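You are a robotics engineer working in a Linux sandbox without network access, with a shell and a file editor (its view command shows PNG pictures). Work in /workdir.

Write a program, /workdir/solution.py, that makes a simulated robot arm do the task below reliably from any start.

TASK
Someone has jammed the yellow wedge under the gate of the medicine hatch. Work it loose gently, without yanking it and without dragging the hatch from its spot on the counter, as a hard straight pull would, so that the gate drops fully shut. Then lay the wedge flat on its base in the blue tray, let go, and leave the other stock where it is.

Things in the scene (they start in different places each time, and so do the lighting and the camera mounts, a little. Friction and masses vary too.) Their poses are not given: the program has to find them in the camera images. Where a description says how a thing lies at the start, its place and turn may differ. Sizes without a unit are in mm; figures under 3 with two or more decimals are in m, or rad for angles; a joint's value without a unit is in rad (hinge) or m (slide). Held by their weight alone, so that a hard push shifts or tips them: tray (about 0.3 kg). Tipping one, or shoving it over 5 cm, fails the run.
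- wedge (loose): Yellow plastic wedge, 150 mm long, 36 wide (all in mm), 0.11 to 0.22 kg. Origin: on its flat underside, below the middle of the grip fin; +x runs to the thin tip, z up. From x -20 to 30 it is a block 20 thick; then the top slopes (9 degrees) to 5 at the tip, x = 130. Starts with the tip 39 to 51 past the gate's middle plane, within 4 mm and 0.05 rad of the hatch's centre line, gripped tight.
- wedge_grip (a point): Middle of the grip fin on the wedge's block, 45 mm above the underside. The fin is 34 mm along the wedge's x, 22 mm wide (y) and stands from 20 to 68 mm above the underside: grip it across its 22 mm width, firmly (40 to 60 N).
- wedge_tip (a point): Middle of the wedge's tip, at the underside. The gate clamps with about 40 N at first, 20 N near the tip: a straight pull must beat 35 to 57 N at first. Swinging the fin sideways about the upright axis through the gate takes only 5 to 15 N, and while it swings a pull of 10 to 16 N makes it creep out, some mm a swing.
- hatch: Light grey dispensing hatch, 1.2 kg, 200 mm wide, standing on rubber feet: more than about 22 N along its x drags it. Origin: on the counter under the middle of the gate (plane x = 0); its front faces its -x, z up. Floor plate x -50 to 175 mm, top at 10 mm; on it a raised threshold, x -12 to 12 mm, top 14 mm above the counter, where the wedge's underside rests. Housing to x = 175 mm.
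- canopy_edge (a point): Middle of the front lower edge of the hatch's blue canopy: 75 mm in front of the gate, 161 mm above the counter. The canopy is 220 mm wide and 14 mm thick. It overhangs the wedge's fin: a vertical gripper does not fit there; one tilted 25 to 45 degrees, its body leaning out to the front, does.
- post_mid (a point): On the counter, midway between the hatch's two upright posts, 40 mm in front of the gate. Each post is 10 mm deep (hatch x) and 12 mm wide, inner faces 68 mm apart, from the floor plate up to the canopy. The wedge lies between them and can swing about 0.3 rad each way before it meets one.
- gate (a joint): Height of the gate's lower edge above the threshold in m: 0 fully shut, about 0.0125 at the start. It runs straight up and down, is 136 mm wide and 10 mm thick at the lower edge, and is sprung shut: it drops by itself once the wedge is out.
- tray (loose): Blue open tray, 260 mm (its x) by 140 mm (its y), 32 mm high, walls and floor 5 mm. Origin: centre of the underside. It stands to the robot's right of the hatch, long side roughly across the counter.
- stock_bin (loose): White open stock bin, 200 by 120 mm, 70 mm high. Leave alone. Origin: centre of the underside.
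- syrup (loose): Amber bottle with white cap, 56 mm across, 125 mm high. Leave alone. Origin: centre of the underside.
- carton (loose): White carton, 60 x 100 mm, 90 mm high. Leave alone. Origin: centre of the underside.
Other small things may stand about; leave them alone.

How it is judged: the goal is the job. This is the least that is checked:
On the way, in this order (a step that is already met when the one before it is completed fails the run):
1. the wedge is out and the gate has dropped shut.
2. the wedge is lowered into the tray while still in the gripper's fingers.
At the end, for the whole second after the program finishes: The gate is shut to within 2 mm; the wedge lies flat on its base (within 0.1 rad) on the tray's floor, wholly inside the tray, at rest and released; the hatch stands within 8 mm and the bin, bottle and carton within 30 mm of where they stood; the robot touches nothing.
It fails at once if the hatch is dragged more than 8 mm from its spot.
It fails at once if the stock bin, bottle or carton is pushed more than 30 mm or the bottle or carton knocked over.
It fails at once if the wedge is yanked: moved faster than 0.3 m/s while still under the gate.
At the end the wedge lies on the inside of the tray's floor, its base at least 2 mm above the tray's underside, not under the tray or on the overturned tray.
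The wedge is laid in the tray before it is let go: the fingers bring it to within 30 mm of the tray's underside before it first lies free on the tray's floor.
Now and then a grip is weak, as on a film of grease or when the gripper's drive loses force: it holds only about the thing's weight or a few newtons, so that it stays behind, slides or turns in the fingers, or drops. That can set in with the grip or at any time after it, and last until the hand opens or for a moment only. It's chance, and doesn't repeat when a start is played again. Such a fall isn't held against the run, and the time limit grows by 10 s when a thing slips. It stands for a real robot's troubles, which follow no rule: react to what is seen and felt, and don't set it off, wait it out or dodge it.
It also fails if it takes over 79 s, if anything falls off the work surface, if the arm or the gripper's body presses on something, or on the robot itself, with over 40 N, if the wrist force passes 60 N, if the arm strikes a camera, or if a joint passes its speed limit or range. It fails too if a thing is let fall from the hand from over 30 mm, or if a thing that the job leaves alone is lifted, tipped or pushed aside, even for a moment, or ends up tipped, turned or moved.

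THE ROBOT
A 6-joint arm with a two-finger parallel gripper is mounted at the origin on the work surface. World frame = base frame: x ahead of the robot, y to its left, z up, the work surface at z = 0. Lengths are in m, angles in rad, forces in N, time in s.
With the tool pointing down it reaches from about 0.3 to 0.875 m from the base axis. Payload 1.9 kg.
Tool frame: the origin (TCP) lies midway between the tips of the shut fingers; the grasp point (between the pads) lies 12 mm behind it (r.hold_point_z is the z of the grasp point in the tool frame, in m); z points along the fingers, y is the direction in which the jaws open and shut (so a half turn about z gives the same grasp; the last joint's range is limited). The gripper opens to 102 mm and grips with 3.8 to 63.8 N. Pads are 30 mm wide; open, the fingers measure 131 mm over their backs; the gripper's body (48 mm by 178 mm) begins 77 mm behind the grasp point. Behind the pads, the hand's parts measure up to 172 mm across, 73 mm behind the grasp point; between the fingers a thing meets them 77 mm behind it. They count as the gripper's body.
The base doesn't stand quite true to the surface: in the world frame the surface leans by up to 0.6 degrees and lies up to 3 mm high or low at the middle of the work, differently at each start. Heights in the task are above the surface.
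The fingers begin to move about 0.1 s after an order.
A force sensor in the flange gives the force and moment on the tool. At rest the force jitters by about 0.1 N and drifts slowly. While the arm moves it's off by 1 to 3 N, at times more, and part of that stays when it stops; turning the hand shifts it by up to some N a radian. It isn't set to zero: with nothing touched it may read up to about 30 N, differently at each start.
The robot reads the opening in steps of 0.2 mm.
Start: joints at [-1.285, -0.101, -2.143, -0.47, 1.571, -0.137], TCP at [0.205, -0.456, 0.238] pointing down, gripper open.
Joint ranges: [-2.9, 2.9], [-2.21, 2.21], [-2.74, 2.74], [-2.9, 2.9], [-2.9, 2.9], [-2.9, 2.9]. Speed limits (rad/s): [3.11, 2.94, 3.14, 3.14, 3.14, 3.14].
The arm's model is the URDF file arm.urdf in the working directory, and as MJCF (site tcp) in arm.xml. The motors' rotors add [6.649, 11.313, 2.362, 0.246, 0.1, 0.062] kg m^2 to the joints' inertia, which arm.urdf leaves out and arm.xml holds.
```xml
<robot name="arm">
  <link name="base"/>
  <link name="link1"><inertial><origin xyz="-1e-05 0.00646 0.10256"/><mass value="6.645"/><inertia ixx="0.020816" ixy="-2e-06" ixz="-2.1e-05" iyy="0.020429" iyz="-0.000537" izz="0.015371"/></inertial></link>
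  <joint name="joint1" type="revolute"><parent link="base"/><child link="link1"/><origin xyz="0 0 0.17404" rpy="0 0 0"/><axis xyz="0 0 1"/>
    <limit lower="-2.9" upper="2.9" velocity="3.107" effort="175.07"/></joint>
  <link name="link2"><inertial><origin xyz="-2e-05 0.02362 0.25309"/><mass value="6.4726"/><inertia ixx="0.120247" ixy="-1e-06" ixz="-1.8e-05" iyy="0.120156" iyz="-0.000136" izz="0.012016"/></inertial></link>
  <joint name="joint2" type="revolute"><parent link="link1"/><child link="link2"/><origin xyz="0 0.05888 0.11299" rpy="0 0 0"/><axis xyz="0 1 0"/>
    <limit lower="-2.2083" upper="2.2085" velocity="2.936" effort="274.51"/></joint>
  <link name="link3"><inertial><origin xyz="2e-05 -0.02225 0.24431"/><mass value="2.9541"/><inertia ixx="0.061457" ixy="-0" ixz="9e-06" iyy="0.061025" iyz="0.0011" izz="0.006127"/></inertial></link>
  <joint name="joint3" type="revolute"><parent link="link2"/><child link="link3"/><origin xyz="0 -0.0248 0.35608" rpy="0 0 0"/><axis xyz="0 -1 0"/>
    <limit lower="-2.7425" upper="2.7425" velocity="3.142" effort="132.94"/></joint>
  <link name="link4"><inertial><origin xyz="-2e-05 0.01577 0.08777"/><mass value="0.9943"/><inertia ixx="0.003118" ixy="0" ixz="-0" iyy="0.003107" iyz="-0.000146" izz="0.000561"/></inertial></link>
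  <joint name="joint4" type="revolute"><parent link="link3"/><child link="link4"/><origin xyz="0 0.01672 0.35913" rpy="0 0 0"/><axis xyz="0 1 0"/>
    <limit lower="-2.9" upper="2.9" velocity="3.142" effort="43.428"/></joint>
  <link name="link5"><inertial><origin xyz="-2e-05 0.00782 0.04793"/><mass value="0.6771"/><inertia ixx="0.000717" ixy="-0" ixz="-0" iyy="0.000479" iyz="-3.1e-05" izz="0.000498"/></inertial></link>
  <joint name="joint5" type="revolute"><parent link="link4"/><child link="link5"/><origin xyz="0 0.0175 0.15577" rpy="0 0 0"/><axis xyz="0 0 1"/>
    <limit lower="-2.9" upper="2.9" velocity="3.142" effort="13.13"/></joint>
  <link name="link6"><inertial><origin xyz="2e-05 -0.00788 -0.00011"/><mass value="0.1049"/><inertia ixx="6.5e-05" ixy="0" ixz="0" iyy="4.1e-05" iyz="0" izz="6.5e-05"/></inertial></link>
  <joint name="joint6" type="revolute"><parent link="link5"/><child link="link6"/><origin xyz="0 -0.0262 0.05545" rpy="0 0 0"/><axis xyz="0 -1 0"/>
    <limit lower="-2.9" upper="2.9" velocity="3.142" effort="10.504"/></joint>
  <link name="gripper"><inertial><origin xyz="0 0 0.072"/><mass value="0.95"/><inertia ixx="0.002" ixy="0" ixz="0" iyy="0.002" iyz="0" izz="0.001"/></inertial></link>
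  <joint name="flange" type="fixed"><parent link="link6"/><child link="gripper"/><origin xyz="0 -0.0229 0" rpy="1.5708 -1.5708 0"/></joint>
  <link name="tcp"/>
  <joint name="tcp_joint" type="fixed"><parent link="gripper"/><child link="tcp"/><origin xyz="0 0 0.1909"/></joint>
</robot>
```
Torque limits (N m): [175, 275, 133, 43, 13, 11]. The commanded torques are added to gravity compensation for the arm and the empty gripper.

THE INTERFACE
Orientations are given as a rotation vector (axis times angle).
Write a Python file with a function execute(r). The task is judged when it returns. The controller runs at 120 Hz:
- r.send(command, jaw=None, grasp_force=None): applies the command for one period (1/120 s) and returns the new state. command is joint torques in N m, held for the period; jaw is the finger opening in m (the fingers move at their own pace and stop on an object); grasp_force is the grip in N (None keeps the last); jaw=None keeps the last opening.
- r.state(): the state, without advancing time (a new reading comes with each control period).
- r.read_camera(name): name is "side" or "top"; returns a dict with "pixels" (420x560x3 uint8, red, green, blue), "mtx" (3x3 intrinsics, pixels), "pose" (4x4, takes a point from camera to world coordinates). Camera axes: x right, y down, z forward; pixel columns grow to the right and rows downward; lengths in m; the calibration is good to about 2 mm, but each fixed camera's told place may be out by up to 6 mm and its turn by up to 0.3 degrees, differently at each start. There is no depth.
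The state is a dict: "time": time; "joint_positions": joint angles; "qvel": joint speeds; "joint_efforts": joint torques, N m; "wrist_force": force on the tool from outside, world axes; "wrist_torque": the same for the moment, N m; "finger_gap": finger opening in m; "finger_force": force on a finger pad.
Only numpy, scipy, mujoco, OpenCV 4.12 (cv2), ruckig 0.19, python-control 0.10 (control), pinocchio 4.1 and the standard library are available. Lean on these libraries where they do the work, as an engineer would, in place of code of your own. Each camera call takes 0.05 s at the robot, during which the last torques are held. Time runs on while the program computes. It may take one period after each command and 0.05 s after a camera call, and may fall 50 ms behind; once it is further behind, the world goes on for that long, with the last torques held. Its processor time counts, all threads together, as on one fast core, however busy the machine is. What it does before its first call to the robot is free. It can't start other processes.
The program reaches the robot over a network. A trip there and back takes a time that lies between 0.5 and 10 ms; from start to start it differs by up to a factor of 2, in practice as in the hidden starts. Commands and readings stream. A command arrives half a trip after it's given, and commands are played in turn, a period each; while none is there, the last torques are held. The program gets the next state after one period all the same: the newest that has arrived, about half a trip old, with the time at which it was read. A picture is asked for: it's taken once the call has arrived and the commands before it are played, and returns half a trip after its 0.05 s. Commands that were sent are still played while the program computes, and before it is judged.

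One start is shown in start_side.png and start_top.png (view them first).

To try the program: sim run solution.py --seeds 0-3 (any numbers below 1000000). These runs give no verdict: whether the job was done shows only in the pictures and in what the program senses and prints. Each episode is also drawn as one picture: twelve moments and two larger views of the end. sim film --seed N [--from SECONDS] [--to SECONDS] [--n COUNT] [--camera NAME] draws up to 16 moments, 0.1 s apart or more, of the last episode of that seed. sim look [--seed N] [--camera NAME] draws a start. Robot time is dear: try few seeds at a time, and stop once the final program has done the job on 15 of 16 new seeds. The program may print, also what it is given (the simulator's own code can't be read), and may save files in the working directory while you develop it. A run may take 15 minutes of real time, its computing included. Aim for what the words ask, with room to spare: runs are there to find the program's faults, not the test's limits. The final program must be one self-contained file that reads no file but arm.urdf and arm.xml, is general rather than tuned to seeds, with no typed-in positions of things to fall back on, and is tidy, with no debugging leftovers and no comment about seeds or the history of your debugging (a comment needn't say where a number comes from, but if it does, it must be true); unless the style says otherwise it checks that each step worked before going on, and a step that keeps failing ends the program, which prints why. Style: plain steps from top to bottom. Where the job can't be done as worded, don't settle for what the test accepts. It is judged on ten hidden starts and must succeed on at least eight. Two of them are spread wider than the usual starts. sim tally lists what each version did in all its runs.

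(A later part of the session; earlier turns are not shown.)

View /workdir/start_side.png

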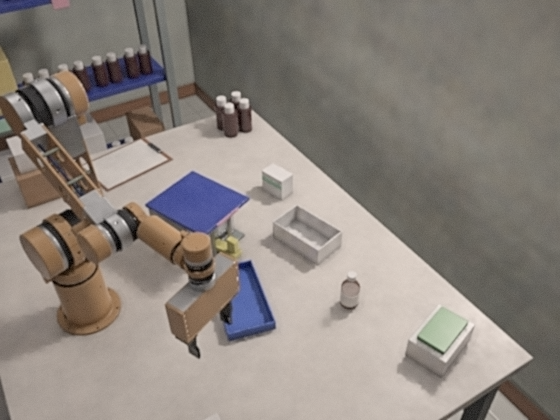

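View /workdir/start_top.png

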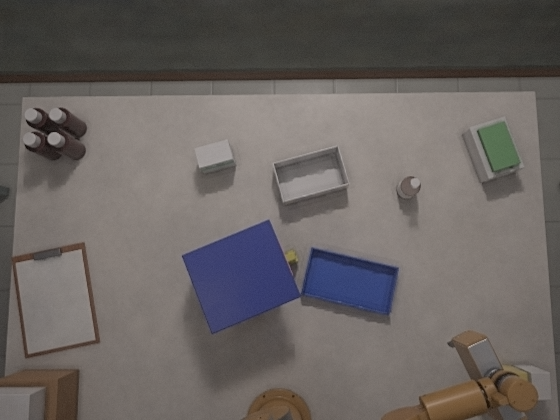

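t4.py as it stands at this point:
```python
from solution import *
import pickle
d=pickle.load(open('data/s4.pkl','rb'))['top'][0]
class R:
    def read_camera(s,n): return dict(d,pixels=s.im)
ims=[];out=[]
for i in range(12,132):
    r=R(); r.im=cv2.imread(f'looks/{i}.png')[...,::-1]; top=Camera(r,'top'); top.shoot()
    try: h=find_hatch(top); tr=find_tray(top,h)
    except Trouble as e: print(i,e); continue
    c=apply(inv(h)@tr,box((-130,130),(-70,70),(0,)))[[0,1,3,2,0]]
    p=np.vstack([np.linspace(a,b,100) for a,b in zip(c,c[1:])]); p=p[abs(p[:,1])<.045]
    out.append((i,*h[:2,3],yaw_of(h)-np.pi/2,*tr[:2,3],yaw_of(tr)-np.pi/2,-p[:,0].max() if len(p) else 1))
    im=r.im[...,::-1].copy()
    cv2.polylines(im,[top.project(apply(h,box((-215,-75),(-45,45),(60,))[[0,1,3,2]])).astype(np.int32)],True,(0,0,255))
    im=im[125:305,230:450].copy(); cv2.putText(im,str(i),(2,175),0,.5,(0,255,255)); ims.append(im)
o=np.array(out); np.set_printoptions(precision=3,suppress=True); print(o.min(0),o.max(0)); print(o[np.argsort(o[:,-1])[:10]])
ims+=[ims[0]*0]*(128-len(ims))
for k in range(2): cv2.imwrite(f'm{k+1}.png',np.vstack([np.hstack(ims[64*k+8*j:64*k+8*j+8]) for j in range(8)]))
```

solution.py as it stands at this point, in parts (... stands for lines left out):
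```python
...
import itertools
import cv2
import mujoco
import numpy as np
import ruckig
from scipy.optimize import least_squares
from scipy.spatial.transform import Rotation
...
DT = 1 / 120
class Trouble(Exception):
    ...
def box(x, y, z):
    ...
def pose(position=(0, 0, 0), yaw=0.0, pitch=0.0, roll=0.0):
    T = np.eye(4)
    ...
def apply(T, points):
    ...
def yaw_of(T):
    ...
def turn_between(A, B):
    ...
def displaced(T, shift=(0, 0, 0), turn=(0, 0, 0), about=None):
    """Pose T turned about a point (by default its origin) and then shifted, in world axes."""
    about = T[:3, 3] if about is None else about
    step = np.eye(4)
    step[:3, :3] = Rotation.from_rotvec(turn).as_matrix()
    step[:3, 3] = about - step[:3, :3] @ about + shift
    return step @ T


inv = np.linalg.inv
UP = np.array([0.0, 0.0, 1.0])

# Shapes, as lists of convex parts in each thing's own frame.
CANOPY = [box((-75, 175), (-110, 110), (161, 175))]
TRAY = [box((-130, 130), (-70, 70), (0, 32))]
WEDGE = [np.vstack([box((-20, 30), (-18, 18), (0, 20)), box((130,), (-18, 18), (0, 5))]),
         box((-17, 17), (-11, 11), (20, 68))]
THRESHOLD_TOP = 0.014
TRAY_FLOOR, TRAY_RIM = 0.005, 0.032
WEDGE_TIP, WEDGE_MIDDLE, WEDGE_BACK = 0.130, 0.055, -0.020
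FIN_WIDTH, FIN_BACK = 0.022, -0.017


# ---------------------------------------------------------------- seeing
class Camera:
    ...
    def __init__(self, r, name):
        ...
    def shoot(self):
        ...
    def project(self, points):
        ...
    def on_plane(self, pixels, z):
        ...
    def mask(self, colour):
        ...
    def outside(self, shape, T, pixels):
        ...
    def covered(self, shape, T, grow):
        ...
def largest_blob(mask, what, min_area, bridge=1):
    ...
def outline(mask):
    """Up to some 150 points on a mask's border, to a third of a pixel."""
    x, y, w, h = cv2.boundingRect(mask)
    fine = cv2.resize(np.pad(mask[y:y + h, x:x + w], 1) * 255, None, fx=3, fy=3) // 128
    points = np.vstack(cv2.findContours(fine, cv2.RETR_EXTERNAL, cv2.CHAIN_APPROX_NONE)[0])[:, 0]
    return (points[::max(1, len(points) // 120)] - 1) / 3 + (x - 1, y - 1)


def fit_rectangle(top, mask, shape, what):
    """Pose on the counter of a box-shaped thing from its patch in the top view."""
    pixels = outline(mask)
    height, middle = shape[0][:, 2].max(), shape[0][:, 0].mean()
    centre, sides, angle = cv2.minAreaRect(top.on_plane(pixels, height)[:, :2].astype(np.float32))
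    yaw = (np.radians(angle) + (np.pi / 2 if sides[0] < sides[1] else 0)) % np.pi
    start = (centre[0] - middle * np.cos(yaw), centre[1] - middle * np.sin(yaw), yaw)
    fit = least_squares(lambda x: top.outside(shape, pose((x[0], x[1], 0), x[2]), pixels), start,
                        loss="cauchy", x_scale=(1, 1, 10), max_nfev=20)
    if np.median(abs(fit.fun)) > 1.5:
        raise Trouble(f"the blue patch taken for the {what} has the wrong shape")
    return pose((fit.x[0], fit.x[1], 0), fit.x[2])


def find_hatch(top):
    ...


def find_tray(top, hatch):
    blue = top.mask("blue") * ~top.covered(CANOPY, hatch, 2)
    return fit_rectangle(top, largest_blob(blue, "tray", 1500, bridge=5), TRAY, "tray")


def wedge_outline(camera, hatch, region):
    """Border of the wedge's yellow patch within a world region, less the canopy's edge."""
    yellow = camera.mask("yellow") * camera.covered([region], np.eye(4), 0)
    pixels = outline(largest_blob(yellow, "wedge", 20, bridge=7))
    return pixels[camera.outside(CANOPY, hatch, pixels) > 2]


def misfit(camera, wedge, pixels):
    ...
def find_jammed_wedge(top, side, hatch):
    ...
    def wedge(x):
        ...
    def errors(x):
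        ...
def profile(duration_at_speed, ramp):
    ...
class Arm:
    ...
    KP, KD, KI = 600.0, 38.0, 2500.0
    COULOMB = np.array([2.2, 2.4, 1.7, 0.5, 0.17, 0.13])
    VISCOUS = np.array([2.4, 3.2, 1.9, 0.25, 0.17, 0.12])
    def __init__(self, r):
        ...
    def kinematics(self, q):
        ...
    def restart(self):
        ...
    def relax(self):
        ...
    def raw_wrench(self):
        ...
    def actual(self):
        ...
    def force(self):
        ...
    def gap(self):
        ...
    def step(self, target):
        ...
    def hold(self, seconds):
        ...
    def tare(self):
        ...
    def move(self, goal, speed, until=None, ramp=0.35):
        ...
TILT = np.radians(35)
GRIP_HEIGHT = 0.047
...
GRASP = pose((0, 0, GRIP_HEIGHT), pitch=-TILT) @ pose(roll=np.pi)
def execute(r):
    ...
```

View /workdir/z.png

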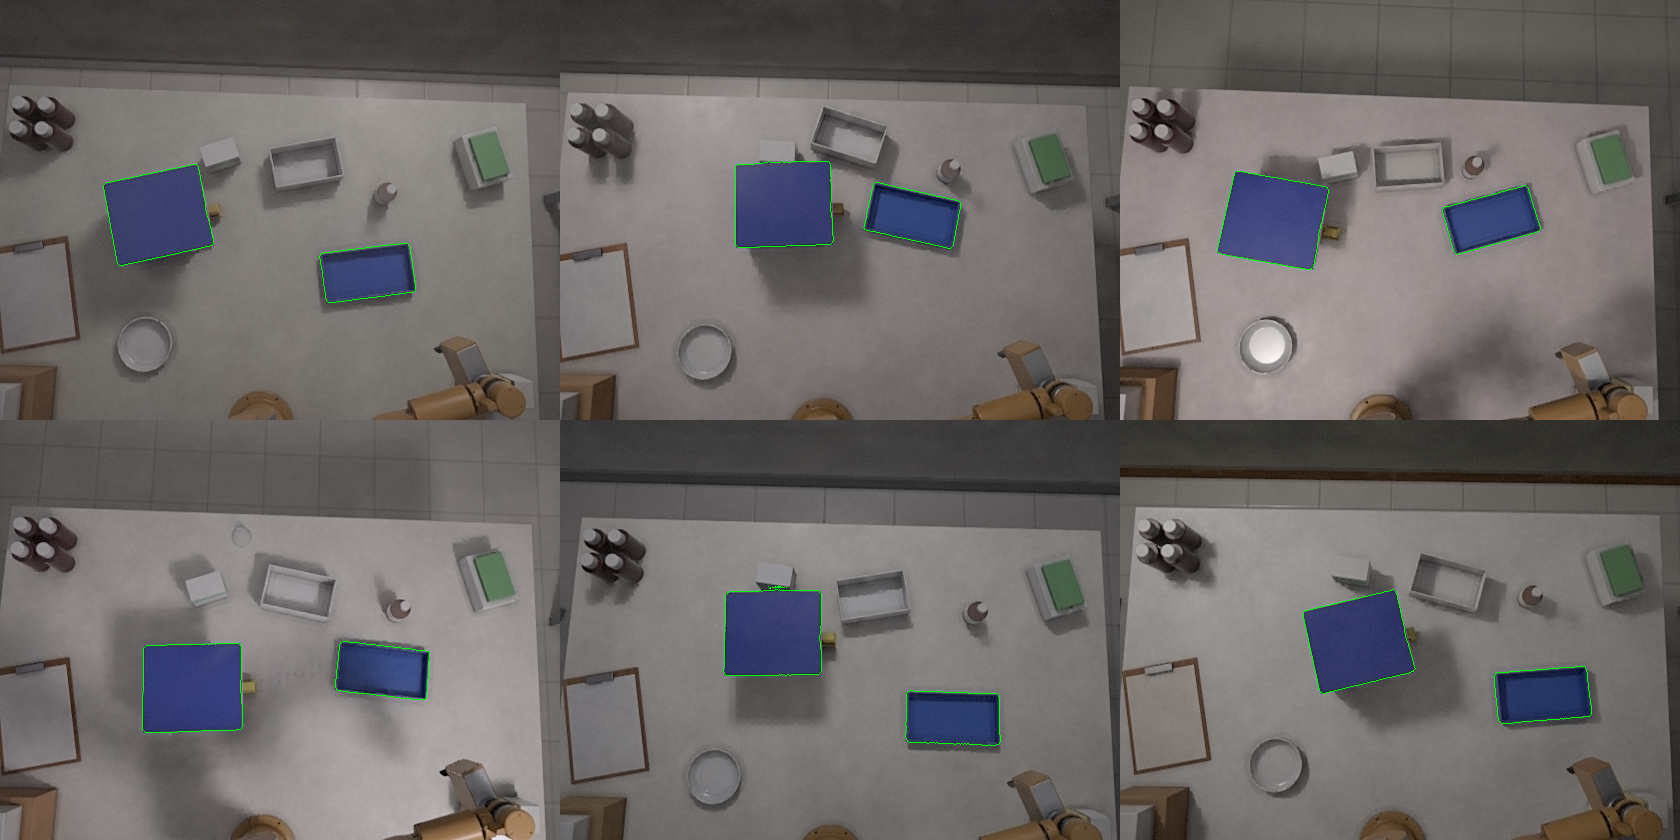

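```bash
cd /workdir; python - <<'E'
s=open('solution.py').read()
a=s.index('def fit_rectangle'); b=s.index('def wedge_outline')
s=s[:a]+'''def fit_rectangle(top, core, mask, shape, what):
    """Pose of a box on the counter from its patch in the top view; `core` gives the first guess."""
    height, middle = shape[0][:, 2].max(), shape[0][:, 0].mean()
    centre, sides, angle = cv2.minAreaRect(top.on_plane(outline(core), height)[:, :2].astype(np.float32))
    yaw = (np.radians(angle) + (np.pi / 2 if sides[0] < sides[1] else 0)) % np.pi
    start = (centre[0] - middle * np.cos(yaw), centre[1] - middle * np.sin(yaw), yaw)
    pixels = outline(mask)
    fit = least_squares(lambda x: top.outside(shape, pose((x[0], x[1], 0), x[2]), pixels), start,
                        loss="cauchy", x_scale=(1, 1, 10), max_nfev=20)
    if np.median(abs(fit.fun)) > 1.5:
        raise Trouble(f"the blue patch taken for the {what} has the wrong shape")
    return pose((fit.x[0], fit.x[1], 0), fit.x[2])


def find_hatch(top):
    """The canopy is the widest blue patch. Of its two ends, the front faces the robot's right."""
    blue = cv2.morphologyEx(top.mask("blue"), cv2.MORPH_CLOSE, np.ones((3, 3)))
    inset = cv2.distanceTransform(blue, cv2.DIST_L2, 5)
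    core = largest_blob((inset > 0.7 * inset.max()).astype(np.uint8), "canopy", 200)
    near_core = cv2.distanceTransform(1 - core, cv2.DIST_L2, 5) < inset.max()
    return fit_rectangle(top, core, largest_blob(blue * near_core, "canopy", 3000), CANOPY, "canopy")


def find_tray(top, hatch):
    blue = largest_blob(top.mask("blue") * ~top.covered(CANOPY, hatch, 3), "tray", 1500)
    return fit_rectangle(top, blue, blue, TRAY, "tray")


def find_bin(top):
    """The bin is as pale as the counter, so look for the thin bright rectangle of its rim."""
    cell, corner, size = 0.003, np.array([0.2, -0.55]), (260, 370)
    cells = np.float32([(0, 0), (size[0], 0), (0, size[1]), size])
    pixels = top.project(np.c_[corner + cell * cells, np.full(4, BIN_RIM)]).astype(np.float32)
    ridges = cv2.morphologyEx(np.log(top.rgb.mean(2) + 10), cv2.MORPH_TOPHAT, np.ones((4, 4)))
    ridges = np.minimum(ridges, 0.15) * (cv2.dilate(top.mask("blue"), np.ones((5, 5))) == 0)
    plan = cv2.warpPerspective(ridges, cv2.getPerspectiveTransform(pixels, cells), size)
    rim = box((-98, 98), (-58, 58), (0,))[[0, 1, 3, 2]]
    best = (-np.inf, None)
    for yaw in np.arange(0, np.pi, 0.04):
        template = np.zeros((81, 81), np.uint8)
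        corners = np.round(16 * (apply(pose(yaw=yaw), rim)[:, :2] / cell + 40)).astype(np.int32)
        cv2.polylines(template, [corners], True, 255, 1, cv2.LINE_AA, 4)
        scores = cv2.filter2D(plan, -1, np.float32(template) / template.sum(), borderType=cv2.BORDER_CONSTANT)
        _, score, _, place = cv2.minMaxLoc(scores)
        if score > best[0]:
            best = (score, pose((*(corner + cell * np.array(place)), 0), yaw))
    top.score=best[0]
    return best[1]


'''+s[b:]
s=s.replace("THRESHOLD_TOP = 0.014","BIN = [box((-100, 100), (-60, 60), (0, 70))]\nBIN_RIM = 0.070\nTHRESHOLD_TOP = 0.014")
open('solution.py','w').write(s)
E
cat > t4.py <<'E'
from solution import *
import pickle,time
d=pickle.load(open('data/s4.pkl','rb'))['top'][0]
class R:
    def read_camera(s,n): return dict(d,pixels=s.im)
ims=[];out=[];sc=[]
for i in range(12,132):
    r=R(); r.im=cv2.imread(f'looks/{i}.png')[...,::-1]; top=Camera(r,'top'); top.shoot()
    try: h=find_hatch(top); tr=find_tray(top,h)
    except Trouble as e: print(i,e); continue
    t=time.time(); b=find_bin(top); t=time.time()-t
    sc.append((i,h,tr,b))
    c=apply(inv(h)@b,box((-100,100),(-60,60),(0,)))[[0,1,3,2,0]]
    p=np.vstack([np.linspace(a,b,200) for a,b in zip(c,c[1:])])
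    out.append((i,top.score,t,*[p[p[:,0]>-x,1].max(initial=-1) for x in (.11,.13,.15,.17,.19,.22,.26)]))
    im=r.im[...,::-1].copy()
    cv2.polylines(im,[top.project(apply(b,box((-100,100),(-60,60),(70,))[[0,1,3,2]])).round().astype(np.int32)],True,(0,0,255))
    im=im[105:235,240:380].copy(); cv2.putText(im,str(i),(2,125),0,.5,(0,255,255)); ims.append(im)
o=np.array(out); np.set_printoptions(precision=3,suppress=True,linewidth=150); print(o.min(0),o.max(0)); print(o[np.argsort(-o[:,-3])[:16]]); print(o[np.argsort(o[:,1])[:6],:2])
pickle.dump(sc,open('data/scenes.pkl','wb'))
ims+=[ims[0]*0]*(120-len(ims))
cv2.imwrite('m1.png',np.vstack([np.hstack(ims[12*j:12*j+12]) for j in range(10)]))
E
python t4.py
```

View /workdir/m1.png

```text
94 the blue patch taken for the canopy has the wrong shape
[12.     0.05   0.295 -1.    -1.    -1.    -1.    -1.    -1.    -1.   ] [131.      0.123   0.611   0.006   0.012   0.042   0.047   0.052   0.108   0.108]
[[ 41.      0.079   0.498  -1.     -1.      0.042   0.047   0.052   0.059   0.069]
 [ 80.      0.074   0.473   0.006   0.012   0.018   0.023   0.029   0.037   0.048]
 [ 97.      0.113   0.351  -1.     -1.      0.008   0.015   0.022   0.033   0.047]
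 [ 50.      0.097   0.382  -1.     -1.     -1.      0.003   0.007   0.012   0.018]
 [108.      0.081   0.369  -1.     -0.106   0.006   0.006   0.006   0.006   0.006]
 [ 92.      0.059   0.39   -1.     -0.008  -0.007  -0.005  -0.004  -0.002   0.001]
 [ 37.      0.117   0.426  -1.     -1.     -1.     -0.015  -0.005   0.009   0.029]
 [ 75.      0.06    0.35   -0.041  -0.031  -0.021  -0.012  -0.008  -0.008  -0.008]
 [ 38.      0.088   0.368  -0.022  -0.02   -0.017  -0.014  -0.011  -0.007  -0.001]
 [126.      0.068   0.448  -1.     -1.     -1.     -1.     -0.016   0.002   0.026]
 [ 24.      0.094   0.49   -1.     -1.     -1.     -0.09   -0.025  -0.025  -0.025]
 [ 56.      0.115   0.507  -0.055  -0.047  -0.04   -0.033  -0.025  -0.014   0.001]
 [ 91.      0.102   0.36   -1.     -1.     -0.134  -0.065  -0.031  -0.031  -0.031]
 [127.      0.055   0.435  -1.     -1.     -1.     -0.043  -0.032  -0.015   0.007]
 [ 35.      0.092   0.483  -1.     -0.059  -0.052  -0.045  -0.037  -0.026  -0.011]
 [ 85.      0.075   0.389  -0.061  -0.058  -0.056  -0.053  -0.051  -0.048  -0.043]]
[[ 72.      0.05 ]
 [ 63.      0.053]
 [127.      0.055]
 [ 93.      0.058]
 [ 59.      0.059]
 [ 92.      0.059]]
```

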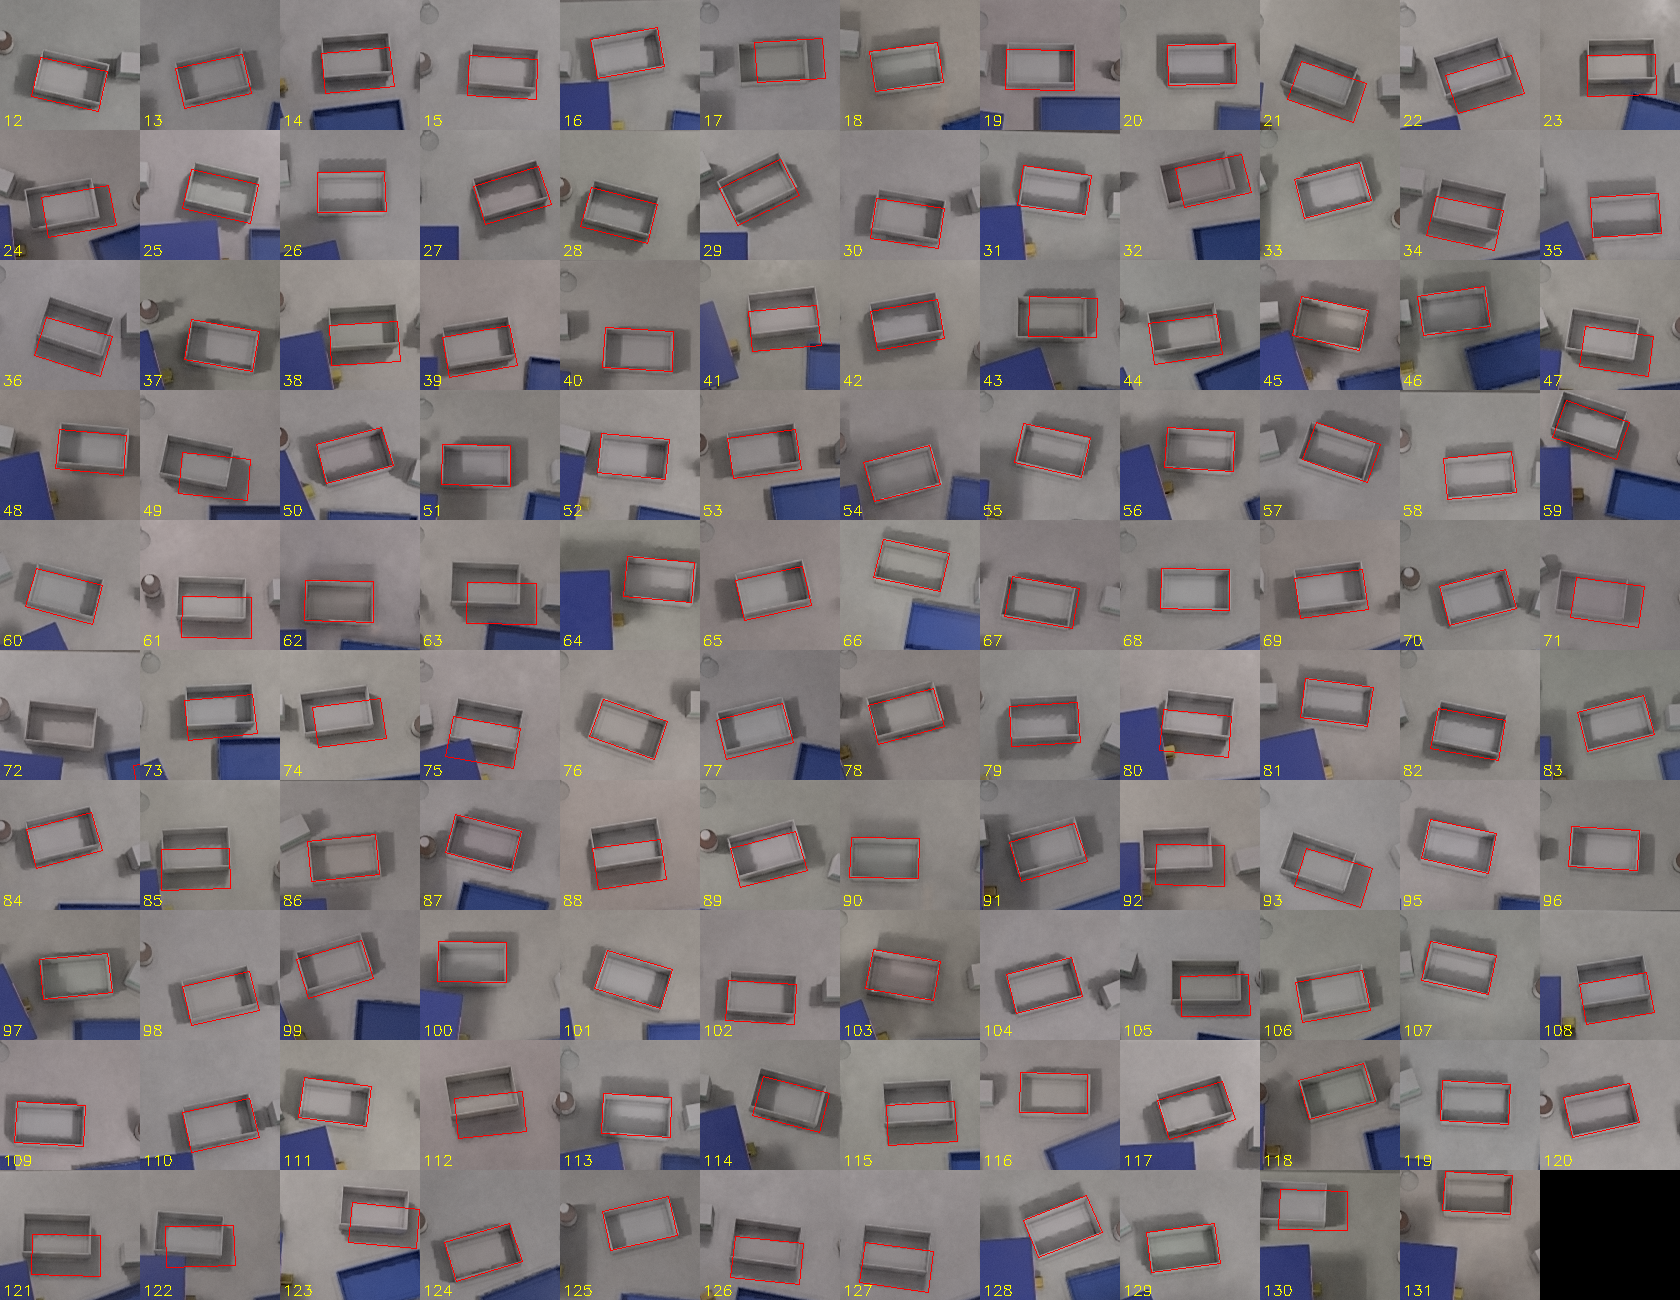

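```bash
cd /workdir; sed -i 's/MORPH_TOPHAT, np.ones((4, 4))/MORPH_TOPHAT, np.ones((3, 3))/; s/np.median(abs(fit.fun)) > 1.5/np.median(abs(fit.fun)) > 2.5/; s/np.minimum(ridges, 0.15)/np.minimum(ridges, 0.2)/' solution.py; python t4.py
```

View /workdir/m1.png

```text
[12.     0.033  0.28  -1.    -1.    -1.    -1.    -1.    -1.    -1.   ] [131.      0.092   0.865  -0.054  -0.048   0.009   0.016   0.023   0.104   0.105]
[[ 97.      0.079   0.357  -1.     -1.      0.009   0.016   0.023   0.034   0.048]
 [ 50.      0.04    0.35   -1.     -1.     -1.      0.007   0.01    0.015   0.022]
 [ 37.      0.082   0.35   -1.     -1.     -1.     -0.015  -0.005   0.009   0.029]
 [ 41.      0.045   0.301  -1.     -1.     -1.     -0.011  -0.006   0.001   0.01 ]
 [ 56.      0.077   0.336  -0.056  -0.048  -0.039  -0.031  -0.022  -0.01    0.007]
 [ 35.      0.036   0.297  -1.     -0.052  -0.045  -0.039  -0.032  -0.023  -0.01 ]
 [ 80.      0.053   0.331  -0.063  -0.056  -0.05   -0.043  -0.037  -0.027  -0.014]
 [ 64.      0.051   0.305  -1.     -0.062  -0.058  -0.055  -0.051  -0.045  -0.038]
 [ 92.      0.038   0.341  -0.054  -0.054  -0.054  -0.054  -0.054  -0.054  -0.054]
 [ 45.      0.091   0.359  -0.103  -0.09   -0.079  -0.067  -0.055  -0.036  -0.012]
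 [ 24.      0.075   0.332  -1.     -0.055  -0.055  -0.055  -0.055  -0.055  -0.055]
 [108.      0.042   0.338  -1.     -0.095  -0.055  -0.055  -0.055  -0.055  -0.055]
 [ 91.      0.088   0.553  -1.     -1.     -0.14   -0.059  -0.055  -0.055  -0.055]
 [ 93.      0.055   0.341  -1.     -1.     -1.     -1.     -0.056  -0.042  -0.024]
 [ 38.      0.042   0.28   -0.077  -0.074  -0.071  -0.069  -0.066  -0.062  -0.056]
 [ 75.      0.042   0.319  -0.104  -0.095  -0.085  -0.076  -0.066  -0.06   -0.06 ]]
[[ 63.      0.033]
 [105.      0.036]
 [ 35.      0.036]
 [131.      0.037]
 [ 32.      0.037]
 [127.      0.038]]
```

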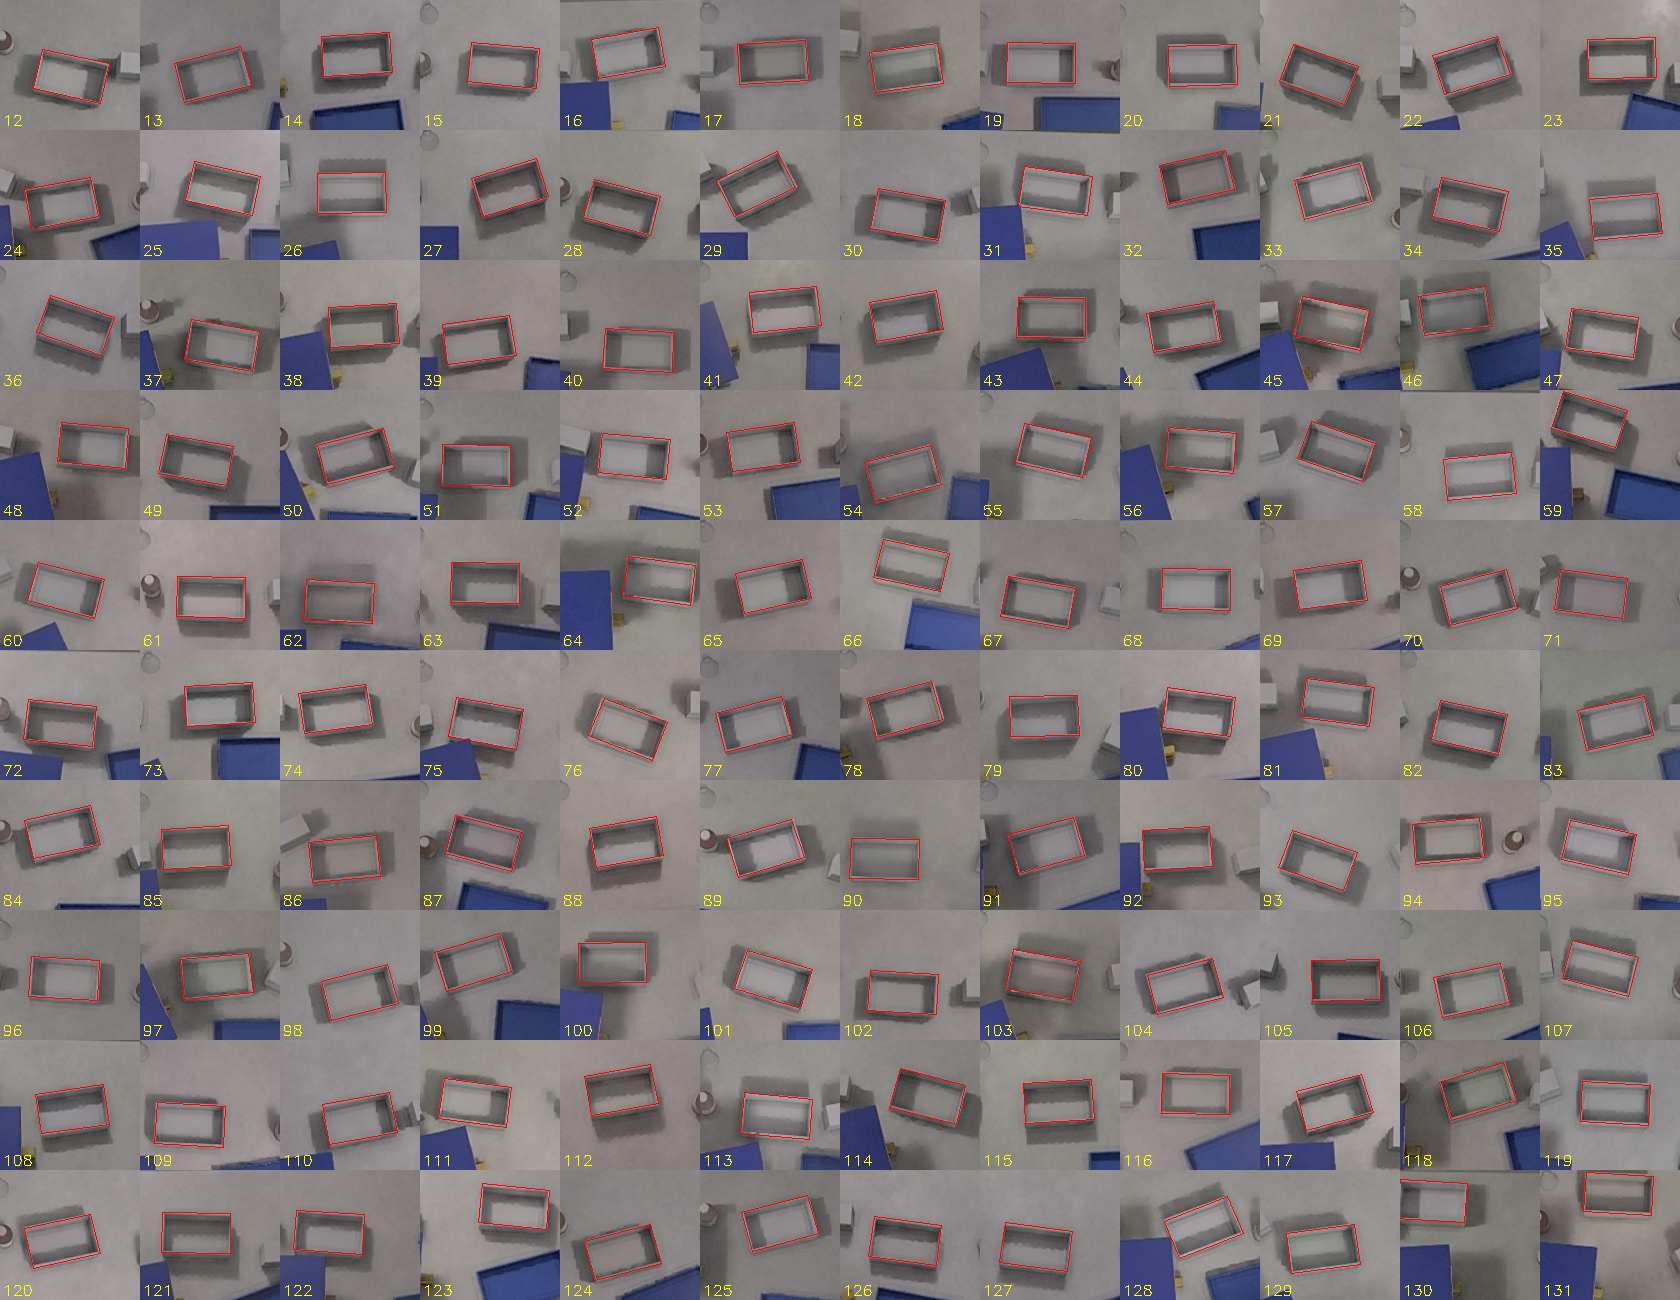

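```bash
cd /workdir; cat > t6.py <<'E'
from solution import *
import pickle,time
d=pickle.load(open('data/s4.pkl','rb'))['top'][0]
class R:
    def read_camera(s,n): return dict(d,pixels=s.im)
ims=[];out=[]
for i,h,tr,b in pickle.load(open('data/scenes.pkl','rb')):
    r=R(); r.im=cv2.imread(f'looks/{i}.png')[...,::-1]; top=Camera(r,'top'); top.shoot()
    red,green,blue=cv2.split(cv2.blur(top.rgb,(3,3)))
    m=((red-green>0.035*(red+green+blue+20))&(red-green>green-blue)&top.covered([box((450,900),(-550,500),(0,125))],np.eye(4),0)&~top.covered(CANOPY,h,3)).astype(np.uint8)
    try: m=largest_blob(m,'b',15,5)
    except Trouble: print(i,'none'); continue
    (u,v),rad=cv2.minEnclosingCircle(cv2.findNonZero(m)); p=top.on_plane([(u,v)],0.085)[0]
    out.append((i,m.sum(),rad,*apply(inv(h),p)[:2],*apply(inv(tr),p)[:2]))
    x,y=int(u)-25,int(v)-25; im=cv2.resize(r.im[y:y+50,x:x+50,::-1],None,fx=2.5,fy=2.5); cv2.circle(im,(62,62),int(rad*2.5),(0,255,0)); cv2.putText(im,str(i),(2,120),0,.5,(0,255,255)); ims.append(im)
o=np.array(out); np.set_printoptions(precision=3,suppress=True,linewidth=150); print(o.min(0),o.max(0))
print(o[(o[:,3]<-.06)&(o[:,3]>-.27)&(abs(o[:,4])<.17)]); print(o[(abs(o[:,5])<.2)&(abs(o[:,6])<.14)])
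ims+=[ims[0]*0]*(120-len(ims))
cv2.imwrite('m1.png',np.vstack([np.hstack(ims[12*j:12*j+12]) for j in range(10)]))
class Rr:
    hold_point_z=-.0115
    def state(s): return dict(joint_positions=np.array([-1.285,-0.101,-2.143,-0.47,1.571,-0.137]),finger_gap=.1,wrist_force=np.zeros(3),wrist_torque=np.zeros(3))
a=Arm(Rr()); Q=[];S=[]
for i,h,tr,b in pickle.load(open('data/scenes.pkl','rb')):
    q=a.q.copy(); g=min((GRASP, GRASP @ pose(yaw=np.pi)), key=lambda g: np.linalg.norm(turn_between(a.target, h @ g)))
    for W in (h@pose((-.085,0,.014),-.15),h@pose((-.085,0,.014),.15),h@pose((-.15,0,.014),-.4),h@pose((-.19,0,.09)),tr@pose((-.055,0,.005)),tr@pose((-.055,0,.15))):
        G=W@g
        for k in range(60):
            T,J=a.kinematics(q); e=np.r_[G[:3,3]-T[:3,3],turn_between(T,G)]; q+=.3*np.linalg.solve(J,e)
        Q.append(q.copy()); S.append((np.linalg.svd(J)[1][-1],np.linalg.norm(e),g is GRASP))
print(np.min(Q,0),np.max(Q,0),np.min(S,0),np.max(S,0))
E
python t6.py
```

View /workdir/m1.png

```text
15 none
17 none
19 none
20 none
21 none
25 none
34 none
39 none
42 none
44 none
49 none
55 none
58 none
60 none
61 none
63 none
65 none
68 none
69 none
70 none
71 none
73 none
74 none
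77 none
85 none
86 none
92 none
93 none
97 none
98 none
100 none
102 none
105 none
121 none
122 none
125 none
127 none
[12.    15.     2.236 -0.684 -0.36  -0.233 -0.476] [131.    192.      9.513   0.182   0.058   0.572   0.062]
[[ 14.     40.      5.099  -0.121  -0.151   0.218  -0.309]
 [ 28.    108.      7.632  -0.166  -0.168   0.393  -0.423]
 [ 53.     78.      7.187  -0.222  -0.134   0.319  -0.216]
 [ 59.     18.      5.59   -0.087   0.006   0.228   0.045]
 [ 66.     32.      4.61   -0.145  -0.132   0.4    -0.096]
 [ 72.     15.      5.877  -0.093   0.004   0.28    0.062]
 [ 84.     58.      6.708  -0.167  -0.069   0.289  -0.276]
 [ 87.    123.      8.33   -0.149  -0.144   0.262  -0.135]
 [124.     70.      6.265  -0.157  -0.092   0.221  -0.34 ]]
[[ 24.     42.      5.852  -0.46   -0.109  -0.052  -0.135]
 [ 46.    153.      8.461  -0.603   0.012  -0.2    -0.022]
 [116.    113.      7.632  -0.677   0.045  -0.186  -0.082]
 [119.    178.      9.202  -0.466  -0.279   0.07   -0.129]
 [123.     94.      6.87   -0.529  -0.106  -0.18   -0.042]]
[  -1.154  -55.073 -112.698  -55.486    1.663    0.133] [ 0.128  1.245 -0.442  0.617  2.182  2.136] [0.06 0.   0.  ] [0.224 0.032 0.   ]
```

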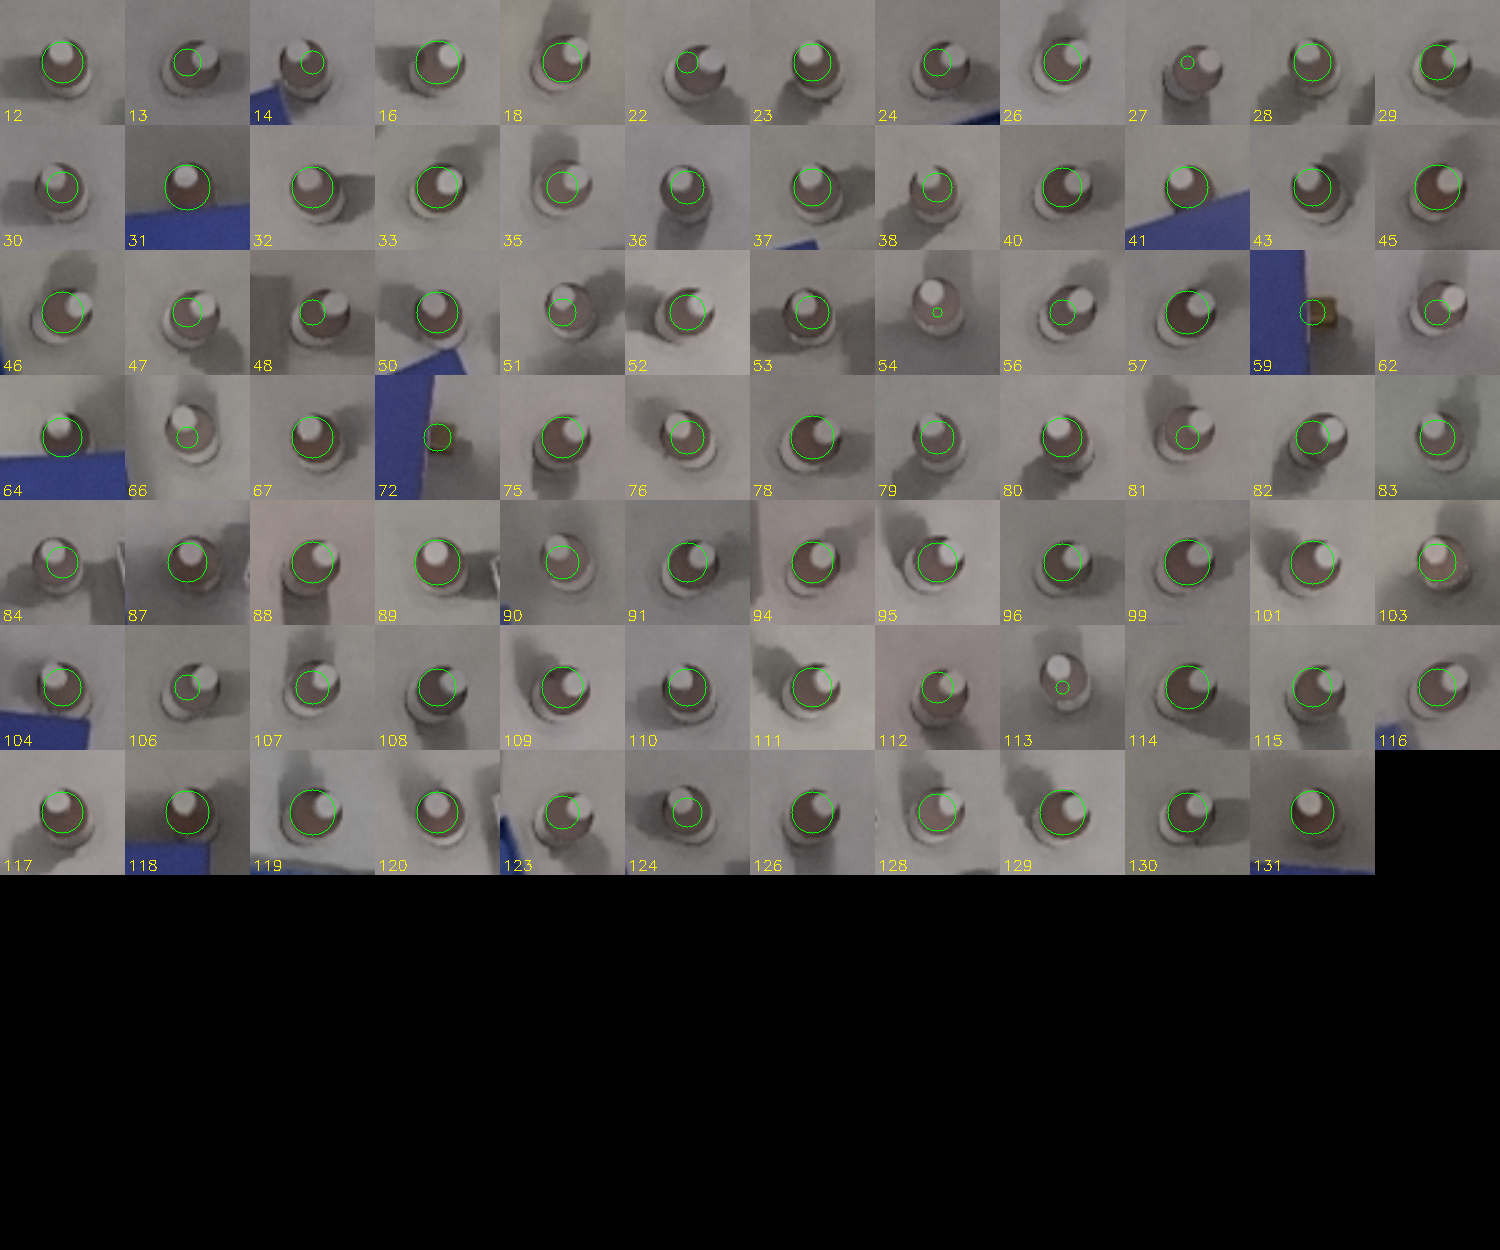

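```bash
cd /workdir; cat > t7.py <<'E'
from solution import *
import pickle
np.set_printoptions(precision=3,suppress=True,linewidth=150)
class Rr:
    hold_point_z=-.0115
    def state(s): return dict(joint_positions=np.array([-1.285,-0.101,-2.143,-0.47,1.571,-0.137]),finger_gap=.1,wrist_force=np.zeros(3),wrist_torque=np.zeros(3))
a=Arm(Rr()); out=[]
g=pose((-.002,0,.054),pitch=-np.radians(26))@pose(roll=np.pi)@pose(yaw=np.pi)
for i,h,tr,b in pickle.load(open('data/scenes.pkl','rb')):
    q=a.q.copy(); row=[]
    for W in (h@pose((-.085,0,.014),-.15),h@pose((-.085,0,.014),.15),h@pose((-.15,0,.014),-.4),h@pose((-.19,0,.09)),tr@pose((-.035,0.012,.005)),tr@pose((-.035,.012,.09))):
        G=W@g
        for k in range(60):
            T,J=a.kinematics(q); e=np.r_[G[:3,3]-T[:3,3],turn_between(T,G)]; q+=.3*np.linalg.solve(J,e)
        row.append(q.copy())
    row=np.array(row); out.append(np.r_[i,tr[:2,3],yaw_of(tr)-np.pi/2,row[:,2],row[:,3].min(),row[:,4].max()])
o=np.array(out); print(o[np.argsort(-o[:,9])[:8]]); print(o.min(0),o.max(0))
E
python t7.py
```

```text
[[ 56.      0.589  -0.407   0.34   -1.73   -1.6    -1.71   -1.381  -0.971  -0.883  -0.684   2.005]
 [ 83.      0.595  -0.386   0.211  -2.202  -2.092  -2.243  -2.018  -1.104  -1.027  -1.174   2.024]
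 [118.      0.629  -0.342   0.21   -2.028  -1.918  -2.087  -1.888  -1.117  -1.044  -1.181   2.025]
 [119.      0.564  -0.442  -0.146  -2.505  -2.4    -2.543  -2.306  -1.235  -1.173  -1.293   2.024]
 [ 72.      0.59   -0.343   0.167  -2.351  -2.24   -2.373  -2.121  -1.289  -1.221  -1.135   2.022]
 [ 24.      0.591  -0.302   0.332  -2.065  -1.948  -2.095  -1.849  -1.313  -1.243  -1.049   2.024]
 [ 41.      0.625  -0.34   -0.06   -1.609  -1.47   -1.597  -1.255  -1.313  -1.256  -0.66    2.011]
 [ 46.      0.647  -0.225   0.264  -1.924  -1.801  -1.951  -1.693  -1.331  -1.267  -0.965   2.024]]
[12.     0.332 -0.442 -0.252 -2.635 -2.533 -2.681 -2.476 -2.454 -2.378 -1.732  1.945] [131.      0.647  -0.118   0.413  -1.599  -1.457  -1.597  -1.255  -0.971  -0.883  -0.596   2.025]
```

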